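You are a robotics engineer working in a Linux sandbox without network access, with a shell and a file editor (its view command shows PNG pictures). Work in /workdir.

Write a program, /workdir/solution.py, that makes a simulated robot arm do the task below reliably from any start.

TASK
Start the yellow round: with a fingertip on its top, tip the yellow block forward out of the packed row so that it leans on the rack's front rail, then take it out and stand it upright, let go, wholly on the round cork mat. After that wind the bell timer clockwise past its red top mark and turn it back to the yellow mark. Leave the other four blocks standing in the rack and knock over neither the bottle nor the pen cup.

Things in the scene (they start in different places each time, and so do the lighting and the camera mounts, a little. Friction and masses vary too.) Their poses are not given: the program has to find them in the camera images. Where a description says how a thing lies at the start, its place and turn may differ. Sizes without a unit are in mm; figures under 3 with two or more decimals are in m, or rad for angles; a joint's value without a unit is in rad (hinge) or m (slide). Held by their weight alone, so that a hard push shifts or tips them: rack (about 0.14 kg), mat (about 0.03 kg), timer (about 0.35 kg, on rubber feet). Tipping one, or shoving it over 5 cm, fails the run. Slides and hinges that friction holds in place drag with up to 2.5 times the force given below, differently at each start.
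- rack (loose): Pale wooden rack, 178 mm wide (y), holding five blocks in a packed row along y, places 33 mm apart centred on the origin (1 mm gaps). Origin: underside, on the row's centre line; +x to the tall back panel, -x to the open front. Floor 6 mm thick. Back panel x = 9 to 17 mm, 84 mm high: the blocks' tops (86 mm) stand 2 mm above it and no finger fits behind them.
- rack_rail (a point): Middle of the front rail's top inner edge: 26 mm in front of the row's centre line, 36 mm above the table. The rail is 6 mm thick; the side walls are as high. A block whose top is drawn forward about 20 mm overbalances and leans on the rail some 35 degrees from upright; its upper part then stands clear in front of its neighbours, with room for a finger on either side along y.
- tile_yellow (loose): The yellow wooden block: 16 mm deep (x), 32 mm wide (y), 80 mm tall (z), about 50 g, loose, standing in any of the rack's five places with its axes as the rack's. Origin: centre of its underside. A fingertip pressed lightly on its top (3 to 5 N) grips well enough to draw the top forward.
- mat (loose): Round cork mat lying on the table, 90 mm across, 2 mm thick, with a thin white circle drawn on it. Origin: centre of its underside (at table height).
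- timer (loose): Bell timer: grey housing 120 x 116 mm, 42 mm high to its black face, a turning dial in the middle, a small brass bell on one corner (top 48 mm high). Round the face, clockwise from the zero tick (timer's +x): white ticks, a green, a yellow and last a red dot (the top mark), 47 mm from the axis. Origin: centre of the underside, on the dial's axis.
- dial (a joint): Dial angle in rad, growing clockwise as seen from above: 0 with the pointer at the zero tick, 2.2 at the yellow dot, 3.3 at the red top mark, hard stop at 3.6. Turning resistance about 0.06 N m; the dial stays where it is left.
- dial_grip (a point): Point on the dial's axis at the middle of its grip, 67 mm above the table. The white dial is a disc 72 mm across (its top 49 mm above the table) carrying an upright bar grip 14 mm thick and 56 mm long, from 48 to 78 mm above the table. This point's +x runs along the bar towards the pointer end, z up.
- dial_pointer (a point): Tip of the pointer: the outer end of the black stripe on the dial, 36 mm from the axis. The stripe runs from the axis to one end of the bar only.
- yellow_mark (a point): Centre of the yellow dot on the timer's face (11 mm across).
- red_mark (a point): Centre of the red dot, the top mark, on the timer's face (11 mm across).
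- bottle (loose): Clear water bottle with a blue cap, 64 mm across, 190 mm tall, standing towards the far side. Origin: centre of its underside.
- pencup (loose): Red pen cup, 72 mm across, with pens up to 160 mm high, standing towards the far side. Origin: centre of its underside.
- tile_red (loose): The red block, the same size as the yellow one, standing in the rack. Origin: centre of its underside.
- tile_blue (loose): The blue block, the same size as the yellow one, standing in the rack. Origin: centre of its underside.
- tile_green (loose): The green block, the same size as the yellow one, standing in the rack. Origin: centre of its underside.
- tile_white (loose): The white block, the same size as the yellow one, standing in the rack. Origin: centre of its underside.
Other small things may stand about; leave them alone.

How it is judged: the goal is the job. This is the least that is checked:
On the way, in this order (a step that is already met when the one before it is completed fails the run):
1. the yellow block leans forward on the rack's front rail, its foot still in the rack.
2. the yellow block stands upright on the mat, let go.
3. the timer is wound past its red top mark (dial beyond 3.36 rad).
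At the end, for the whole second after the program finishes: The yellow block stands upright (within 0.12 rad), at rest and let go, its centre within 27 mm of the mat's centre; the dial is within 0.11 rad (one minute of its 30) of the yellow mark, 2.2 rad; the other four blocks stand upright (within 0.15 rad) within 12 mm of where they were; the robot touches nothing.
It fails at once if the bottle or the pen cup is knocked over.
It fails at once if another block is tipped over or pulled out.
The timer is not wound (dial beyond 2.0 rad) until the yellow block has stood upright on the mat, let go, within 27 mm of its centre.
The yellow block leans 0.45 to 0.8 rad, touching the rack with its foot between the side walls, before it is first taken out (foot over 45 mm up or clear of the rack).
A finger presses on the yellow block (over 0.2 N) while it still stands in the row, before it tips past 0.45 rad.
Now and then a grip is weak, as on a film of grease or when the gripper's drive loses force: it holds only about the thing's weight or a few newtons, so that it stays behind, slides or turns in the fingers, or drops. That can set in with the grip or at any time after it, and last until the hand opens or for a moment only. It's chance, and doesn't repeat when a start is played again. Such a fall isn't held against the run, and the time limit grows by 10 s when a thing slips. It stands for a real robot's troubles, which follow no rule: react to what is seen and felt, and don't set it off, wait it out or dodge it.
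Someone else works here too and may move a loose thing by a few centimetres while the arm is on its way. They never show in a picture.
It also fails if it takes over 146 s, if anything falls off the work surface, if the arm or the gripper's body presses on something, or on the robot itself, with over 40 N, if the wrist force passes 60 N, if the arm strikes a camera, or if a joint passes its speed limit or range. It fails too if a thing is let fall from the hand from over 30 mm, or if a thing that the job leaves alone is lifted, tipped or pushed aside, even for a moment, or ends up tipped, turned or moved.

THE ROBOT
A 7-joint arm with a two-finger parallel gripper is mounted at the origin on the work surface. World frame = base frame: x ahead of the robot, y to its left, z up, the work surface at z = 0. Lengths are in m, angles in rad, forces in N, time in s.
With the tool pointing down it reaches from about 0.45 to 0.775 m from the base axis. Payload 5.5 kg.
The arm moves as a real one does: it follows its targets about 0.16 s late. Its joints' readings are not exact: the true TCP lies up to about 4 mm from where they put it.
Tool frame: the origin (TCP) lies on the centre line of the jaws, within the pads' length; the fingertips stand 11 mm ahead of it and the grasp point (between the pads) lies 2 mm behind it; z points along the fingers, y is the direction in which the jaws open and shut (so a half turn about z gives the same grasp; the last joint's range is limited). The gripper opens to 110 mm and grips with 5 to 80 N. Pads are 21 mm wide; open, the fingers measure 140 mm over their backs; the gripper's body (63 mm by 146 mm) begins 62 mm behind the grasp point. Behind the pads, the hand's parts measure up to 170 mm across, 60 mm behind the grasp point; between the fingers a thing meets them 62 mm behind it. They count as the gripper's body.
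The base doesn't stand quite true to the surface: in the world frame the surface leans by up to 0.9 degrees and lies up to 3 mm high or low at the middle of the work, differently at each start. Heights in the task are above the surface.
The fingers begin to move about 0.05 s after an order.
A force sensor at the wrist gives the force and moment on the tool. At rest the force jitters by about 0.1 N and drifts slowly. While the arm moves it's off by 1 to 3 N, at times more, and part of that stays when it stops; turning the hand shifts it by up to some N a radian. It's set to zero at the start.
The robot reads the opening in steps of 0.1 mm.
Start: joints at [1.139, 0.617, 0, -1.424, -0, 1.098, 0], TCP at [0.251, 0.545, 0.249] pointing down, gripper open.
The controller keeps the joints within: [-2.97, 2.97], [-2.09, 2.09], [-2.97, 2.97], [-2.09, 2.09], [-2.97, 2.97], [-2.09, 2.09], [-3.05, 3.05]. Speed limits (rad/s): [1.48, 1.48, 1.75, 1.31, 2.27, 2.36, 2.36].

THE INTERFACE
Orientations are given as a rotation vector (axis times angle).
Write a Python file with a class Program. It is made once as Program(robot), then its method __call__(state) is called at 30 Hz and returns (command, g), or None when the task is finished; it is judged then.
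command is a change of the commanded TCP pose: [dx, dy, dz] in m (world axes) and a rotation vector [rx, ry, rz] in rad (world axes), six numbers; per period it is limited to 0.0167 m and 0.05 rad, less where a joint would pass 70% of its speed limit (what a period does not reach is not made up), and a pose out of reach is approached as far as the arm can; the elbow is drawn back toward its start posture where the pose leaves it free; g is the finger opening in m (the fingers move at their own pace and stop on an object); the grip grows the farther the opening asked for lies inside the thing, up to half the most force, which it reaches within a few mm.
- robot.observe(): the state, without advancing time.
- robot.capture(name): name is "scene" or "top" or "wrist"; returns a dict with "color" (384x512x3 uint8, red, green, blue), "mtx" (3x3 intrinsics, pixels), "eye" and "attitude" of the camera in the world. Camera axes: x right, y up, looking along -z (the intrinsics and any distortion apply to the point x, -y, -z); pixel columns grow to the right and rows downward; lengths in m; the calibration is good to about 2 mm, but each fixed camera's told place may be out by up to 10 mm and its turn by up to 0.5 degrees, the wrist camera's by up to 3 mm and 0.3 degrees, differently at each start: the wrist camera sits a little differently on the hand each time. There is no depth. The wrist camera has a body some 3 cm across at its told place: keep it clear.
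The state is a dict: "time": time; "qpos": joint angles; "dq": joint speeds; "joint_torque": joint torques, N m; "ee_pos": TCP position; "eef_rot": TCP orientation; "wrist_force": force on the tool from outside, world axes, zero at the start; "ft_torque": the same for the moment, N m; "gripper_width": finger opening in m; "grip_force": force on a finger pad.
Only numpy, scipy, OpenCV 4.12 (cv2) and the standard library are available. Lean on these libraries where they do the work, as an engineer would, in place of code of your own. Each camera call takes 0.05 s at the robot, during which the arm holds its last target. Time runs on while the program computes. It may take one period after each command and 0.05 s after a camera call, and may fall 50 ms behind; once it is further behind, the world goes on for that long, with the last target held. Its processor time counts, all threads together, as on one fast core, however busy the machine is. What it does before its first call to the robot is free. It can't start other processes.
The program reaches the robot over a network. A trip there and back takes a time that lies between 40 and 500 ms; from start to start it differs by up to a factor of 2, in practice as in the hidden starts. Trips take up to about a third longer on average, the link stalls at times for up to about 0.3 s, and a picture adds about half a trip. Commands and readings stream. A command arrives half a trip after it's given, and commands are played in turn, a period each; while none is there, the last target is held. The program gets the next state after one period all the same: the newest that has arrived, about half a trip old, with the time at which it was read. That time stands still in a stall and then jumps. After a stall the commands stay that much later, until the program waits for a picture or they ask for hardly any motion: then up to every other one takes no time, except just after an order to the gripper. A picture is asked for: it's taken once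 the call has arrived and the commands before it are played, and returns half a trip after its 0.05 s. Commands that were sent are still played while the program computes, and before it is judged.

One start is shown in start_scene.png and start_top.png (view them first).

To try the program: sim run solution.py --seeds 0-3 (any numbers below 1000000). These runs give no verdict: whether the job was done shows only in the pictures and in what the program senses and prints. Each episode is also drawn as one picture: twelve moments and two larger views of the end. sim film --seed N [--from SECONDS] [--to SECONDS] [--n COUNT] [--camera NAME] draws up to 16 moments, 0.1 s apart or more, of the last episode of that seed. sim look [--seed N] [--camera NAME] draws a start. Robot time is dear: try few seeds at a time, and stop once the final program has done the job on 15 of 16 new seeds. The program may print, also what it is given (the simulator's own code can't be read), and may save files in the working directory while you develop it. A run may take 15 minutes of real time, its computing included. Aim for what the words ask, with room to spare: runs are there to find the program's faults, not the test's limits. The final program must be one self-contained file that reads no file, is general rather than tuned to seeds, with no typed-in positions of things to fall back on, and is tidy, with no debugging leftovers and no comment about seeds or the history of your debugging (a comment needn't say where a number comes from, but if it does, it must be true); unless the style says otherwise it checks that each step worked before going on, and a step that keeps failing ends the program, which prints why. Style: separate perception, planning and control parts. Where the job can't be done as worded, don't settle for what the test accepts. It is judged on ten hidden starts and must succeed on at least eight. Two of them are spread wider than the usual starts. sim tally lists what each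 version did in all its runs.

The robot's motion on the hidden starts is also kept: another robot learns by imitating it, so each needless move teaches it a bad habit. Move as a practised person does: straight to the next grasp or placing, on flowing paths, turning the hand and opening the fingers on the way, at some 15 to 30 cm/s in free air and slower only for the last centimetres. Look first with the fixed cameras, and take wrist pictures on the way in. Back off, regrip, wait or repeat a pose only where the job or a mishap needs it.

View /workdir/start_scene.png

View /workdir/start_top.png

```bash
cd /workdir; ls -la; sim --help; sim run --help; sim film --help; sim look --help; nproc; python3 -V
```

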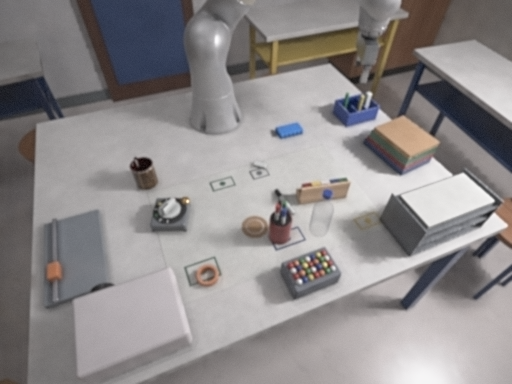

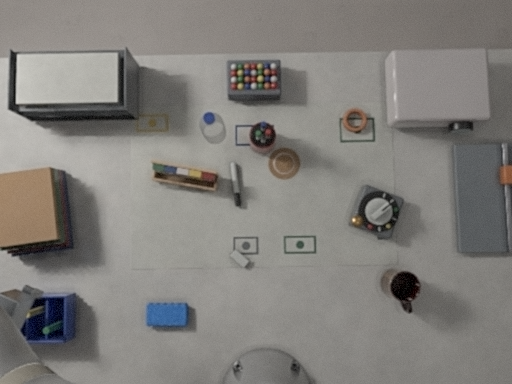

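```text
total 512
drwxr-xr-x  3 agent agent   4096 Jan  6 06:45 .
drwxr-xr-x 23 root  root    4096 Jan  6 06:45 ..
drwxr-xr-x  2 agent agent   4096 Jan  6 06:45 pics
-rw-r--r--  1 agent agent 251067 Jan  1  1970 start_scene.png
-rw-r--r--  1 agent agent 257702 Jan  1  1970 start_top.png
usage: sim [-h] {run,look,film,tally} ...

positional arguments:
  {run,look,film,tally}

options:
  -h, --help            show this help message and exit
usage: sim run [-h] [--seeds SEEDS] [--film] program

positional arguments:
  program

options:
  -h, --help     show this help message and exit
  --seeds SEEDS
  --film
usage: sim film [-h] [--seed SEED] [--from START] [--to STOP] [--n N]
                [--camera CAMERA]

options:
  -h, --help       show this help message and exit
  --seed SEED
  --from START
  --to STOP
  --n N
  --camera CAMERA
usage: sim look [-h] [--seed SEED] [--camera CAMERA]

options:
  -h, --help       show this help message and exit
  --seed SEED
  --camera CAMERA
4
Python 3.13.15
```

```bash
cd /workdir; sim look --seed 0 --camera wrist; sim look --seed 1; sim look --seed 2 --camera top; ls -la pics; sim tally; python3 -c "import cv2,scipy,numpy;print(cv2.__version__,scipy.__version__,numpy.__version__)"; pip list 2>/dev/null
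```

```text
picture: /workdir/pics/look_1.png
picture: /workdir/pics/look_2.png
picture: /workdir/pics/look_3.png
total 788
drwxr-xr-x 2 agent agent   4096 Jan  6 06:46 .
drwxr-xr-x 3 agent agent   4096 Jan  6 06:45 ..
-rw-r--r-- 1 agent agent 278991 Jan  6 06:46 look_1.png
-rw-r--r-- 1 agent agent 253183 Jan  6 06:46 look_2.png
-rw-r--r-- 1 agent agent 260448 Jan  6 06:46 look_3.png
no runs yet
4.12.0 1.16.1 2.3.5
```

View /workdir/pics/look_1.png

View /workdir/pics/look_2.png

View /workdir/pics/look_3.png

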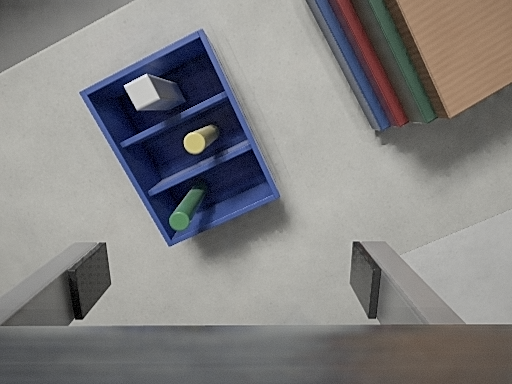

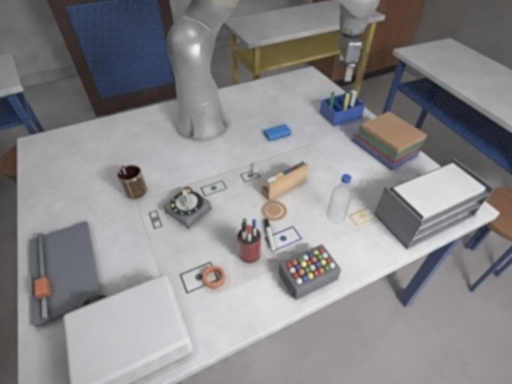

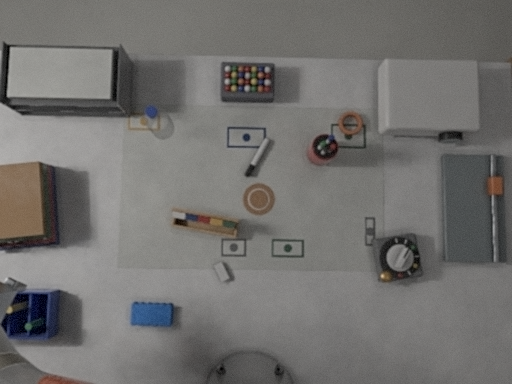

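```bash
cd /workdir; mkdir -p dev data; cat > dev/cap.py <<'E'
import numpy as np, pickle, os, time
class Program:
    def __init__(s, robot):
        s.r=robot
    def __call__(s, st):
        d={'st':st}
        for n in ('top','scene','wrist'):
            d[n]=s.r.capture(n)
            print(n, s.r.observe()['time'], {k:np.round(v,4).tolist() for k,v in d[n].items() if k!='color'})
        print(st)
        i=0
        while os.path.exists(f'/workdir/data/start_{i}.pkl'): i+=1
        pickle.dump(d,open(f'/workdir/data/start_{i}.pkl','wb'))
        print('saved',i)
        return None
E
time sim run dev/cap.py --seeds 0-1; ls data pics; sim tally
```

```text
seed 0: ran (2.76 s)
  peaks (forces smoothed over 0.04 s; joint_speed as a share of its limit): {'wrist_N': 0.02, 'joint_speed': 0.0}
  printed:
    top 0.35 {'mtx': [[494.7898, 0.0, 254.7945], [0.0, 494.7898, 191.2815], [0.0, 0.0, 1.0]], 'eye': [0.4321, -0.0148, 1.3615], 'attitude': [0.0802, -0.0699, -1.58]}
    scene 0.8417 {'mtx': [[331.7795, 0.0, 258.5968], [0.0, 331.7795, 191.2281], [0.0, 0.0, 1.0]], 'eye': [1.2277, -0.3206, 0.9251], 'attitude': [0.6548, 0.404, 1.09]}
    wrist 1.3083 {'mtx': [[328.9219, 0.0, 255.6457], [0.0, 328.9219, 196.7844], [0.0, 0.0, 1.0]], 'eye': [0.2906, 0.6, 0.3747], 'attitude': [-0.2594, 0.0559, -0.4289]}
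    {'time': 0.0, 'qpos': array([ 1.13899402e+00,  6.17296901e-01,  1.13361852e-05, -1.42439738e+00,
           -1.57001417e-07,  1.09828276e+00,  1.09841648e-05]), 'dq': array([-0.00171068, -0.00071602, -0.00142464, -0.00025421,  0.00073734,
            0.00215372,  0.00022272]), 'joint_torque': array([-2.73729172e-01, -6.03890167e+01, -6.45957403e-01,  2.46919167e+01,
           -6.56637972e-01,  1.00637189e-02,  3.41925483e-02]), 'ee_pos': array([0.25110548, 0.54494367, 0.24851303]), 'eef_rot': array([-1.69323933e+00,  2.64462052e+00,  1.37632180e-03]), 'wrist_force': array([0., 0., 0.]), 'ft_torque': array([-0.00285347, -0.00184573, -0.00429207]), 'grip_force': 0.0, 'gripper_width': 0.11055000000000001}
    saved 0
seed 1: ran (3.14 s)
  peaks (forces smoothed over 0.04 s; joint_speed as a share of its limit): {'wrist_N': 0.03, 'joint_speed': 0.0}
  printed:
    top 0.4333 {'mtx': [[494.7898, 0.0, 254.7945], [0.0, 494.7898, 191.2815], [0.0, 0.0, 1.0]], 'eye': [0.4264, 0.0098, 1.3782], 'attitude': [0.0755, -0.0693, -1.5898]}
    scene 1.0417 {'mtx': [[331.7795, 0.0, 258.5968], [0.0, 331.7795, 191.2281], [0.0, 0.0, 1.0]], 'eye': [1.2429, -0.3323, 0.8747], 'attitude': [0.6826, 0.4197, 1.0543]}
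    wrist 1.6583 {'mtx': [[328.9219, 0.0, 255.6457], [0.0, 328.9219, 196.7844], [0.0, 0.0, 1.0]], 'eye': [0.2906, 0.6, 0.3747], 'attitude': [-0.2594, 0.0559, -0.4289]}
    {'time': 0.0, 'qpos': array([ 1.13900126e+00,  6.17303375e-01,  1.30289140e-06, -1.42440445e+00,
            1.74821316e-06,  1.09830146e+00, -3.02566747e-06]), 'dq': array([-1.39016821e-03, -6.31088365e-05,  1.56317346e-03,  1.47071543e-03,
            1.00321016e-03,  2.19587777e-03,  7.14076788e-04]), 'joint_torque': array([-7.04955004e-01, -5.98907655e+01, -8.30470421e-01,  2.49475816e+01,
           -6.49595788e-01, -2.13843188e-02,  3.35457201e-02]), 'ee_pos': array([0.25110238, 0.54493516, 0.24850662]), 'eef_rot': array([-1.69326893e+00,  2.64463119e+00,  1.34358600e-03]), 'wrist_force': array([0., 0., 0.]), 'ft_torque': array([ 0.00423546, -0.00969053,  0.00286704]), 'grip_force': 0.0, 'gripper_width': 0.11055000000000001}
    saved 1
2 run
data:
start_0.pkl
start_1.pkl

pics:
look_1.png
look_2.png
look_3.png
version 1, dev/cap.py: 2 runs, on seeds 0-1; peak wrist force 0 N, highest fall 0 mm, largest shift of a thing to be left alone 0 mm
The program as it stands hasn't run.

real	0m3.509s
user	0m0.016s
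sys	0m0.012s
```

```bash
cd /workdir; mkdir -p looks; for s in $(seq 0 39); do p=$(sim look --seed $s --camera top | awk '{print $2}'); mv $p looks/top_$s.png; done; python3 - <<'E'
import cv2,numpy as np
for k in range(2):
    ims=[cv2.imread(f'looks/top_{s}.png')[60:320,90:450] for s in range(k*20,k*20+20)]
    cv2.imwrite(f'pics/m{k}.png',np.vstack([np.hstack(ims[i*4:i*4+4]) for i in range(5)]))
E
```

View /workdir/pics/m0.png

View /workdir/pics/m1.png

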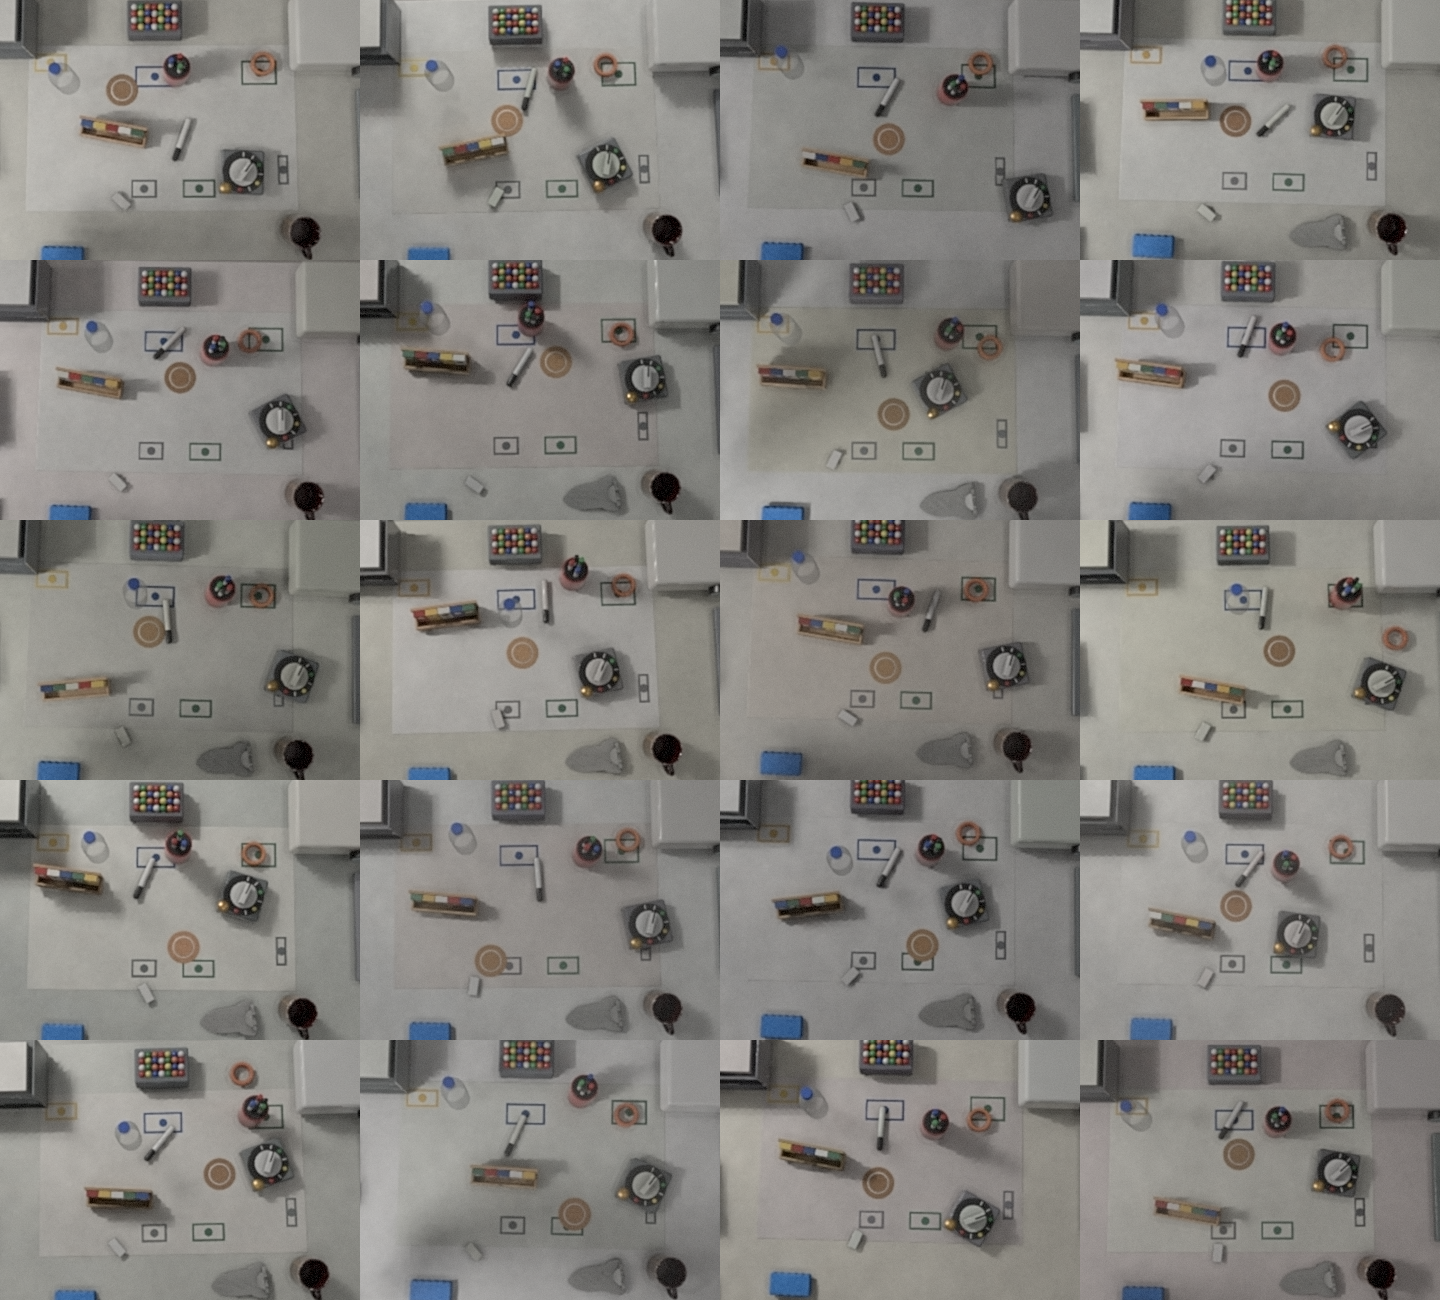

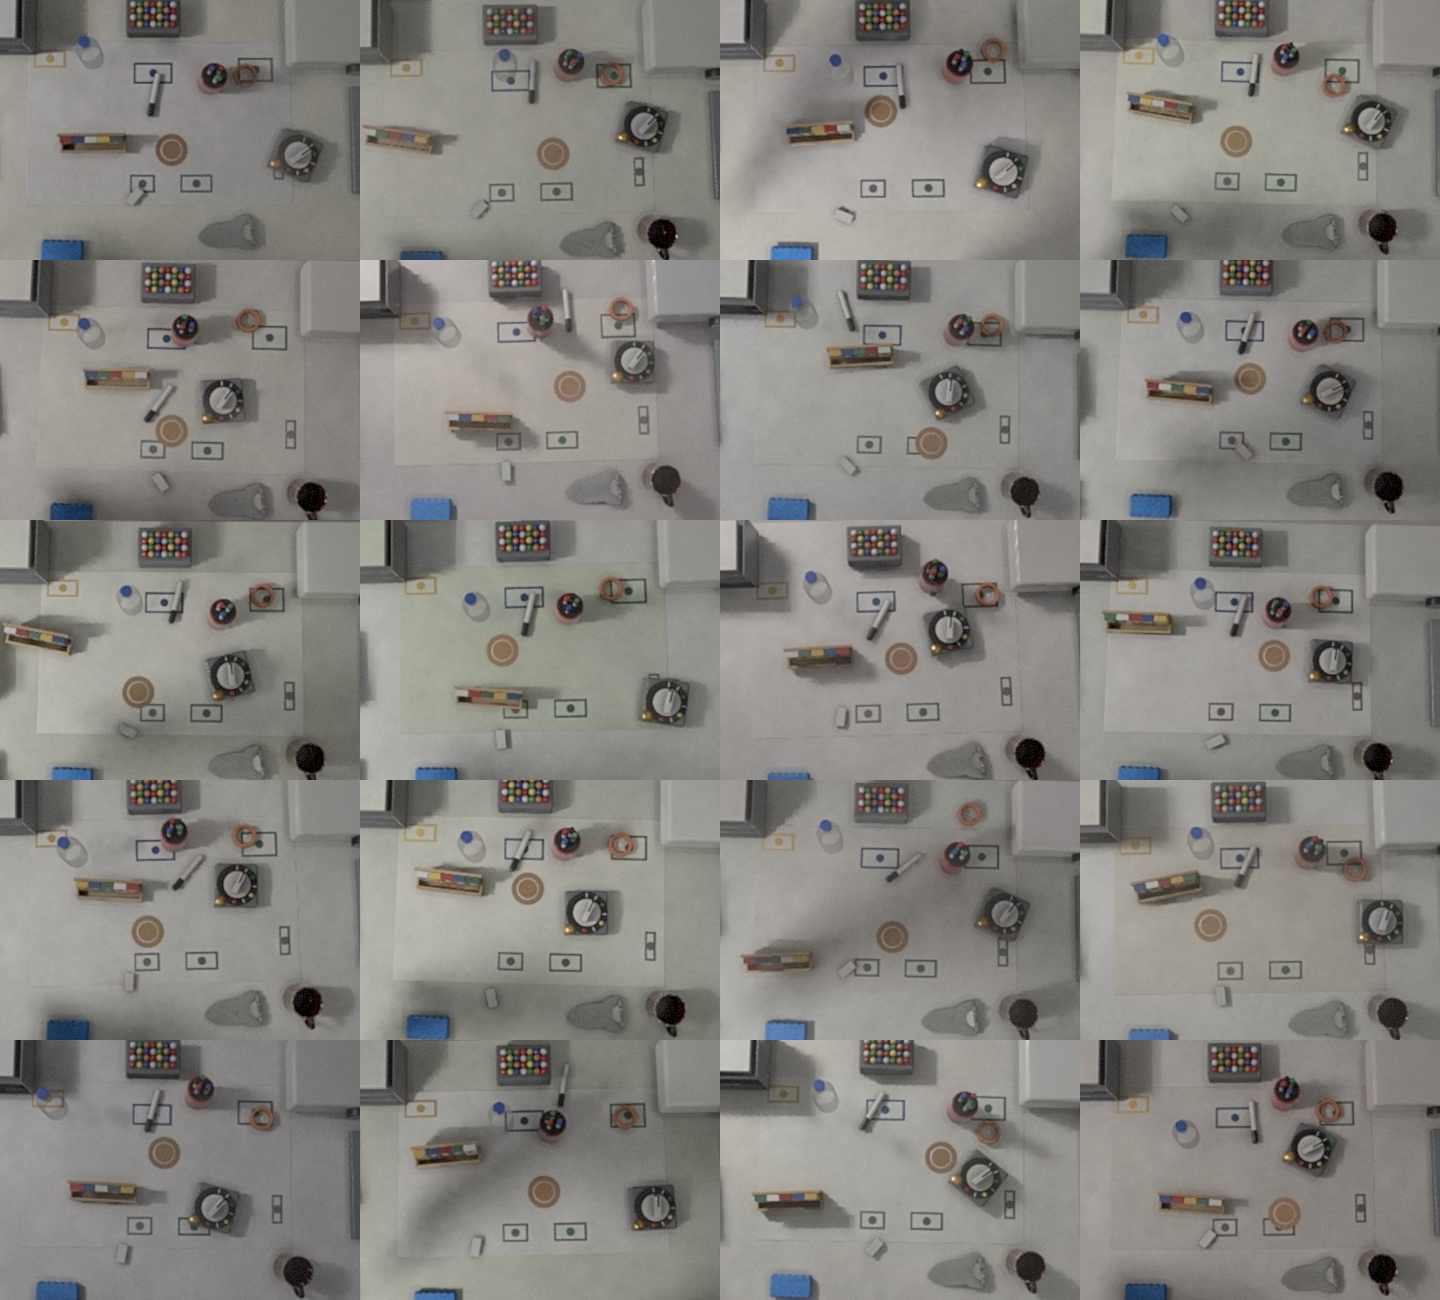

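```bash
cd /workdir; python3 - <<'E'
import cv2,numpy as np,pickle
from scipy.spatial.transform import Rotation as R
d=pickle.load(open('data/start_0.pkl','rb'))
st=d['st'];Rt=R.from_rotvec(st['eef_rot']);w=d['wrist']
print(Rt.as_matrix().round(3))
print('cam in tool',Rt.inv().apply(w['eye']-st['ee_pos']));print((Rt.inv()*R.from_rotvec(w['attitude'])).as_matrix().round(4))
print(d['top'].keys())
im=d['top']['color'][...,::-1]
a=cv2.resize(im[110:280,140:390],None,fx=5,fy=5,interpolation=cv2.INTER_CUBIC)
cv2.imwrite('pics/z.png',a)
cv2.imwrite('pics/z2.png',cv2.resize(d['wrist']['color'][...,::-1],None,fx=2.5,fy=2.5,interpolation=cv2.INTER_CUBIC))
print(np.abs(im.astype(int)-cv2.imread('looks/top_0.png')).mean())
E
```

View /workdir/pics/z.png

View /workdir/pics/z2.png

```text
[[-0.419 -0.908  0.001]
 [-0.908  0.419  0.001]
 [-0.002  0.    -1.   ]]
cam in tool [-0.06670787 -0.01283592 -0.12604001]
[[-5.000e-04 -9.651e-01 -2.618e-01]
 [-1.000e+00  2.000e-04  1.000e-03]
 [-9.000e-04  2.618e-01 -9.651e-01]]
dict_keys(['color', 'mtx', 'eye', 'attitude'])
2.4703555636935763
```

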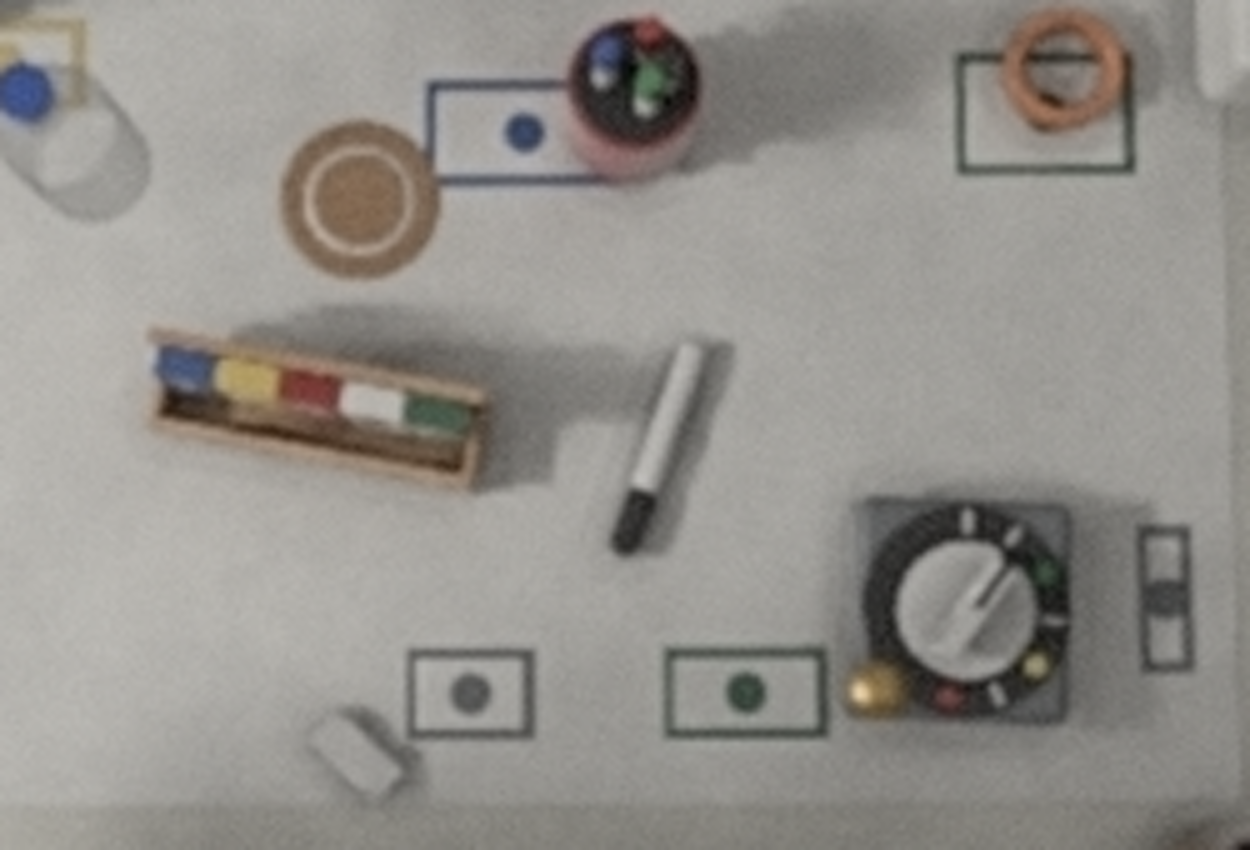

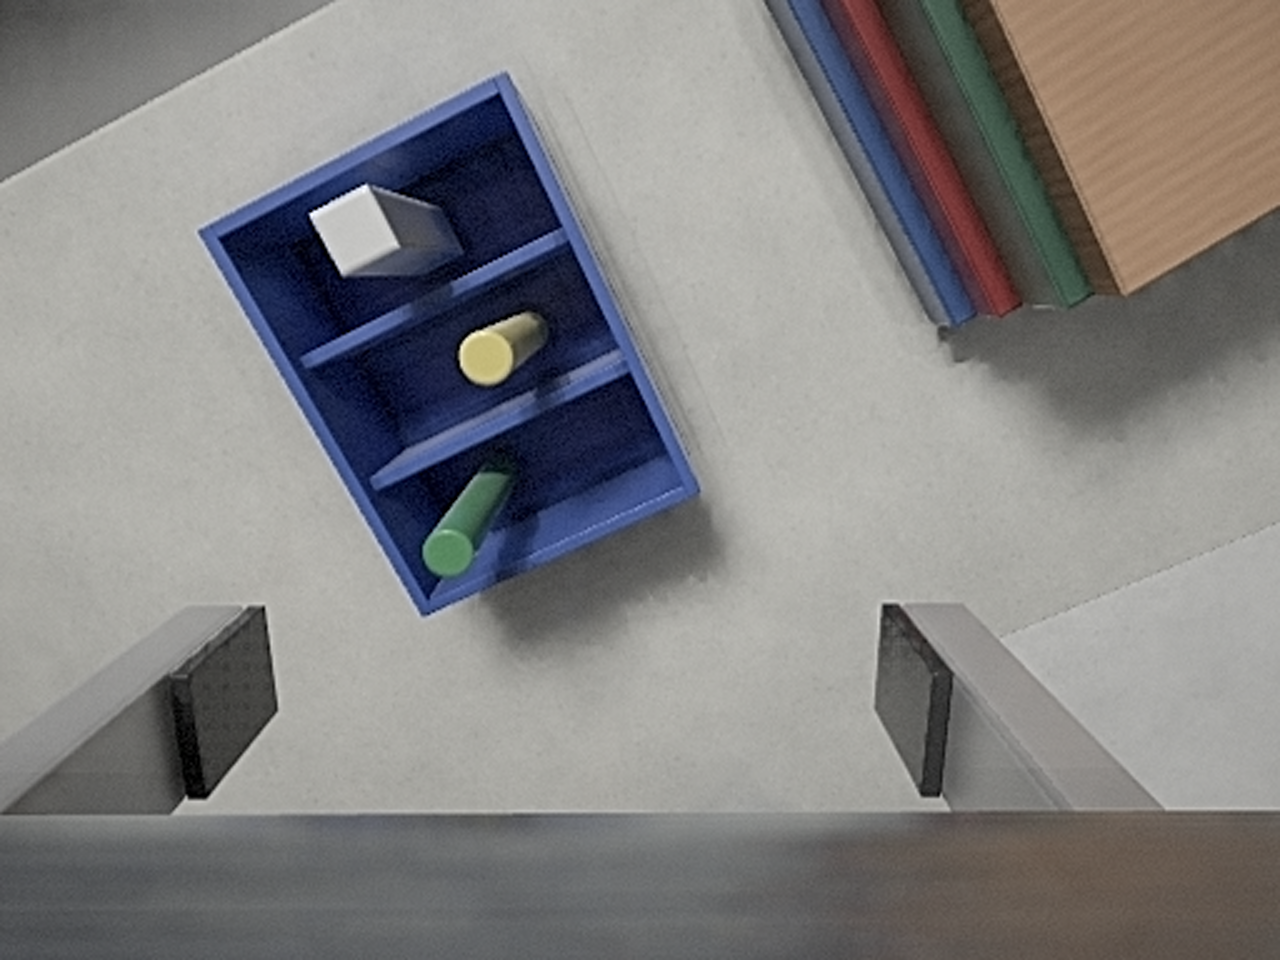

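```bash
cd /workdir; for s in $(seq 40 99); do p=$(sim look --seed $s --camera top | awk '{print $2}'); mv $p looks/top_$s.png; done; for s in $(seq 0 29); do p=$(sim look --seed $s --camera wrist | awk '{print $2}'); mv $p looks/wrist_$s.png; done; python3 - <<'E'
import cv2,numpy as np
ims=[]
for s in range(12):
    im=cv2.imread(f'looks/wrist_{s}.png')
    ims.append(cv2.resize(np.hstack([im[225:335,55:125],im[225:335,335:405]]),None,fx=3,fy=3,interpolation=cv2.INTER_CUBIC))
cv2.imwrite('pics/m0.png',np.vstack([np.hstack(ims[i*4:i*4+4]) for i in range(3)]))
im=cv2.imread('looks/top_0.png')[...,::-1].astype(float)
t=np.median(im[100:270,120:400].reshape(-1,3),0);print(t)
for n,(u,v) in dict(b=(185,368),y=(247,380),r=(310,390),w=(372,402),g=(437,413),wood=(300,455),mat=(360,200),bell=(880,690),tape=(1060,20),cup=(630,160),cap=(25,92),yd=(1037,665),rd=(948,697),gd=(1046,573)).items():
    c=im[110+v//5,140+u//5];print(n,c,np.log(c/t).round(2))
E
```

View /workdir/pics/m0.png

```text
[159. 156. 152.]
b [ 74.  89. 123.] [-0.76 -0.56 -0.21]
y [175. 155.  99.] [ 0.1  -0.01 -0.43]
r [123.  62.  58.] [-0.26 -0.92 -0.96]
w [180. 177. 171.] [0.12 0.13 0.12]
g [77. 95. 79.] [-0.73 -0.5  -0.65]
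wood [161. 145. 130.] [ 0.01 -0.07 -0.16]
mat [132. 107.  84.] [-0.19 -0.38 -0.59]
bell [139. 117.  79.] [-0.13 -0.29 -0.65]
tape [123.  90.  73.] [-0.26 -0.55 -0.73]
cup [133. 108. 105.] [-0.18 -0.37 -0.37]
cap [ 70.  90. 148.] [-0.82 -0.55 -0.03]
yd [147. 142. 115.] [-0.08 -0.09 -0.28]
rd [105.  72.  71.] [-0.41 -0.77 -0.76]
gd [61. 76. 62.] [-0.96 -0.72 -0.9 ]
```

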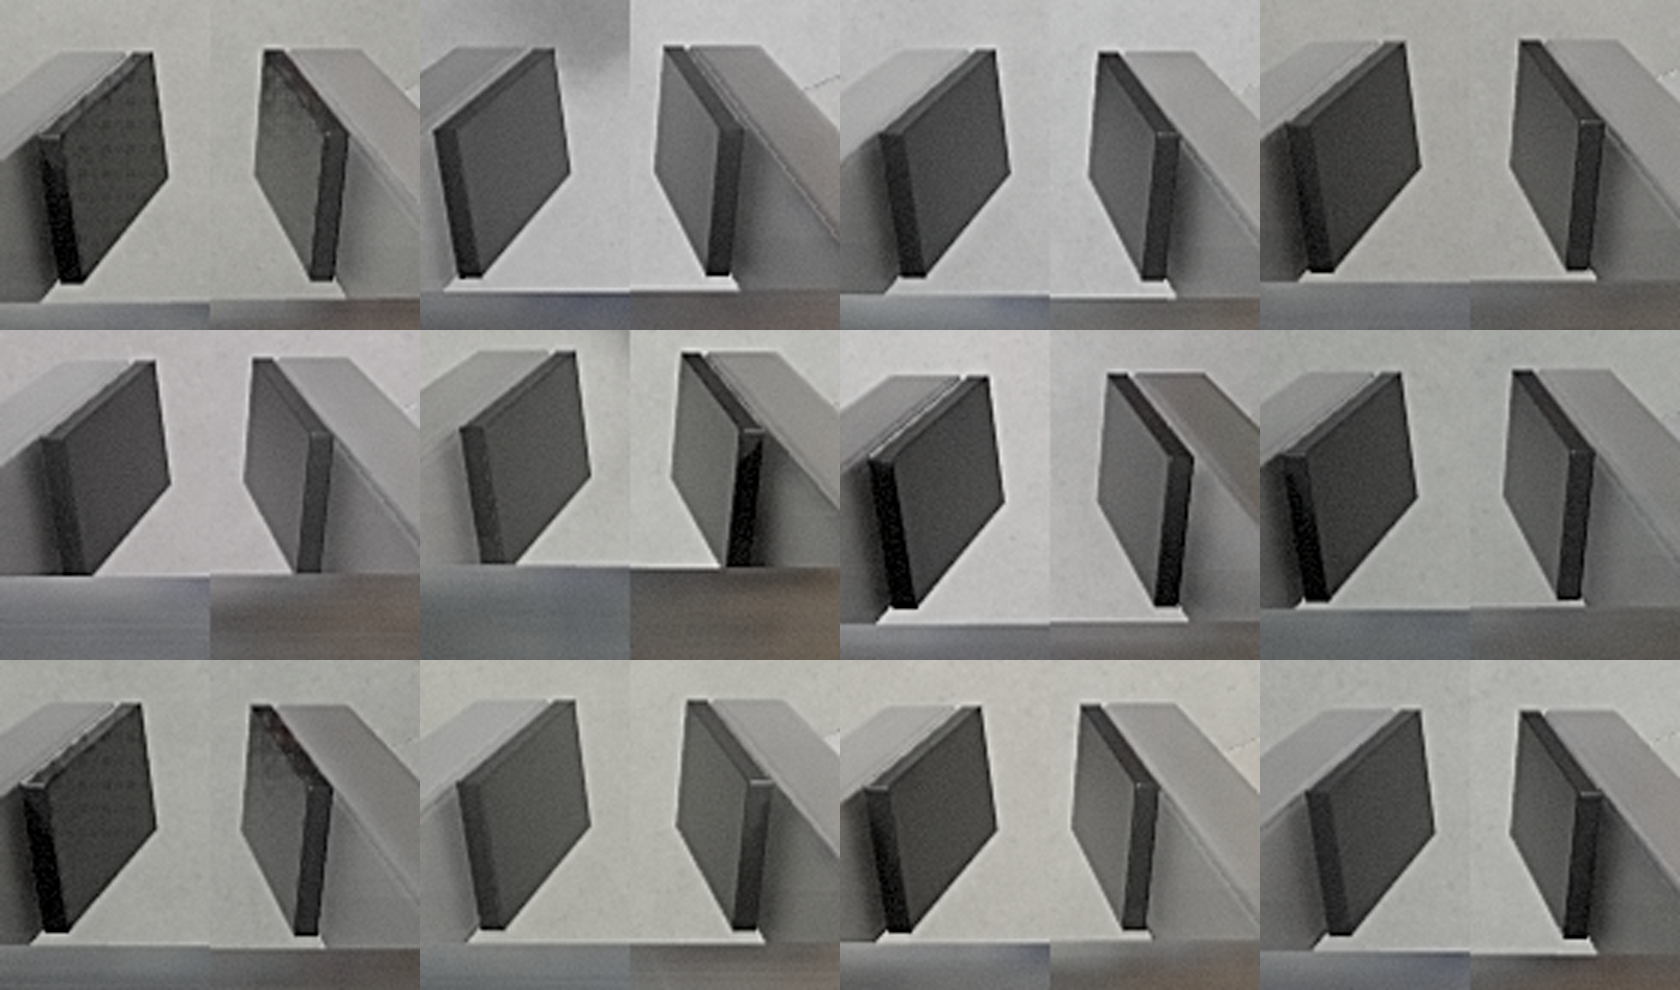

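```bash
cd /workdir; cat > dev/p0.py <<'E'
import itertools
import cv2, numpy as np
from scipy.ndimage import map_coordinates
from scipy.optimize import least_squares
from scipy.spatial.transform import Rotation as Rot
FLIP=np.array([1.,-1,-1])
class View:
    def __init__(s,color,mtx,eye,R):
        s.rgb=color.astype(np.float32); s.K=np.asarray(mtx); s.eye=np.asarray(eye); s.R=R
    def project(s,p):
        c=(np.asarray(p)-s.eye)@s.R*FLIP
        return c[...,:2]/c[...,2:]*s.K[0,0]+s.K[:2,2]
    def on_plane(s,uv,z):
        uv=np.asarray(uv,float)
        d=np.concatenate([(uv-s.K[:2,2])/s.K[0,0],np.ones(uv.shape[:-1]+(1,))],-1)*FLIP@s.R.T
        return s.eye+d*(z-s.eye[2])/d[...,2:]
def sample(img,uv):
    m=uv.reshape(-1,1,2).astype(np.float32)
    return cv2.remap(img,m,None,cv2.INTER_LINEAR,borderMode=cv2.BORDER_REPLICATE).reshape(uv.shape[:-1]+img.shape[2:])
E
cat > dev/t_pad.py <<'E'
from p0 import *
import pickle
d=pickle.load(open('../data/start_0.pkl','rb'));st=d['st'];Rt=Rot.from_rotvec(st['eef_rot']);w=d['wrist']
eye=Rt.inv().apply(w['eye']-st['ee_pos']);Rc=(Rt.inv()*Rot.from_rotvec(w['attitude'])).as_matrix()
W=st['gripper_width']/2
segs=[]
for s in(-1,1):
    segs+=[([-.009,s*W,.011],[.009,s*W,.011],[0,-s,0]),([.0105,s*W,.009],[.0105,s*W,-.008],[0,-s,0]),([-.0105,s*(W+.0008),.011],[-.0105,s*(W+.0025),.011],[0,0,1])]
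P=[];T=[];O=[]
for a,b,o in segs:
    a,b=np.array(a),np.array(b)
    for t in np.linspace(0,1,8): P.append(a+t*(b-a));T.append(b-a);O.append(o)
P,T,O=map(np.array,(P,T,O))
res=[];ims=[]
for s in range(30):
    im=cv2.imread(f'../looks/wrist_{s}.png')[...,::-1]
    g=cv2.GaussianBlur(im.astype(np.float32).mean(2),(0,0),.7)
    def pr(x,p): return View(im[:1],w['mtx'],eye+x[:3],Rc).project(p)
    x=np.zeros(3)
    for rng in(12,5,2.5):
        u=pr(x,P);t=pr(x,P+T*.01)-u;n=t[:,::-1]*[1,-1];n/=np.linalg.norm(n,axis=1)[:,None]
        n*=np.sign(((pr(x,P+O*1e-4)-u)*n).sum(1))[:,None]
        k=np.arange(-rng,rng+.01,.25)
        gr=sample(g,u[:,None]+n[:,None]*(k+.5)[:,None])-sample(g,u[:,None]+n[:,None]*(k-.5)[:,None])
        q=u+n*k[gr.argmax(1)][:,None]
        r=least_squares(lambda x:((pr(x,P)-q)*n).sum(1),x,loss='soft_l1',f_scale=.3,x_scale=.001);x=r.x
    res.append(np.r_[x*1e3,r.fun.reshape(6,8).mean(1),r.fun.std()]);print(res[-1].round(2))
res=np.array(res);print(res.mean(0).round(2),res.std(0).round(2))
E
cd dev; python3 t_pad.py
```

```text
[-1.64  1.18  0.33 -0.31  0.33 -0.22  0.09 -0.06  0.68  0.4 ]
[-1.18 -1.81 -0.22 -0.18  0.2  -0.56  0.09 -0.11  0.44  0.36]
[-2.19  0.62 -1.18  0.1  -0.06  0.08 -0.23  0.28  0.05  0.22]
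[ 0.17  0.29  0.51 -0.22  0.19 -0.35  0.11 -0.05  0.5   0.34]
[ 0.6   0.3  -3.08 -0.26  0.28 -0.46  0.16 -0.13  0.54  0.38]
[ 2.15  0.93 -1.96  0.04  0.01  0.64 -0.24  0.32 -0.11  0.32]
[-0.13  1.18  1.41 -0.18  0.16 -0.08  0.03 -0.01  0.14  0.2 ]
[-0.09 -0.57 -0.02 -0.16  0.17 -0.52  0.11 -0.12  0.48  0.35]
[-0.71 -0.83 -0.19  0.13 -0.13  0.4  -0.27  0.33 -0.32  0.37]
[ 0.04  1.44 -0.13  0.   -0.01  0.   -0.01  0.01  0.    0.16]
[-1.82 -1.69 -2.11 -0.22  0.25 -0.31  0.05 -0.07  0.5   0.34]
[-2.4   1.13 -1.74 -0.02  0.08  0.25 -0.26  0.38 -0.    0.26]
[ 1.05 -0.08  1.21 -0.06  0.07 -0.03  0.05 -0.03  0.19  0.27]
[-0.05  1.74  0.48  0.03 -0.03  0.04 -0.13  0.16  0.04  0.19]
[-1.27  0.89 -0.17 -0.11  0.12  0.04 -0.03  0.05  0.04  0.18]
[ 0.44 -2.5   1.13 -0.1   0.09 -0.24 -0.04  0.05  0.51  0.28]
[-1.53 -0.3   0.71  0.16 -0.14  0.07 -0.07  0.06 -0.03  0.23]
[ 1.86 -0.28  1.1   0.15 -0.1   0.71 -0.18  0.2  -0.29  0.36]
[-1.63  0.57  1.36  0.08 -0.03  0.05 -0.21  0.2   0.05  0.21]
[-0.62 -1.36 -0.63  0.09 -0.06  0.81 -0.23  0.28 -0.19  0.38]
[ 0.11  0.32  0.4  -0.21  0.2  -0.33  0.06 -0.04  0.64  0.35]
[ 0.96  0.3  -0.16  0.05 -0.02 -0.04 -0.03  0.02  0.15  0.22]
[-1.1   0.65 -1.8  -0.15  0.14 -0.21  0.12 -0.1   0.42  0.32]
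[-0.64  0.52  1.65  0.07 -0.04  0.72 -0.2   0.2  -0.15  0.38]
[ 2.25 -2.09 -1.78 -0.27  0.25 -0.25  0.16 -0.17  0.47  0.35]
[-1.31 -1.67 -0.39 -0.22  0.2  -0.45  0.2  -0.2   0.2   0.33]
[-2.25 -0.47  0.02  0.02  0.03  0.12 -0.12  0.14  0.02  0.21]
[ 0.06  2.07 -1.71 -0.1   0.14  0.   -0.19  0.23  0.22  0.23]
[ 1.32 -1.09 -1.99 -0.01  0.03 -0.01 -0.06  0.09  0.09  0.17]
[-1.7   0.55  0.71 -0.38  0.3  -0.44  0.17 -0.17  0.56  0.4 ]
[-0.37 -0.   -0.28 -0.08  0.09 -0.02 -0.04  0.06  0.19  0.29] [1.29 1.17 1.24 0.15 0.13 0.37 0.15 0.16 0.28 0.08]
```

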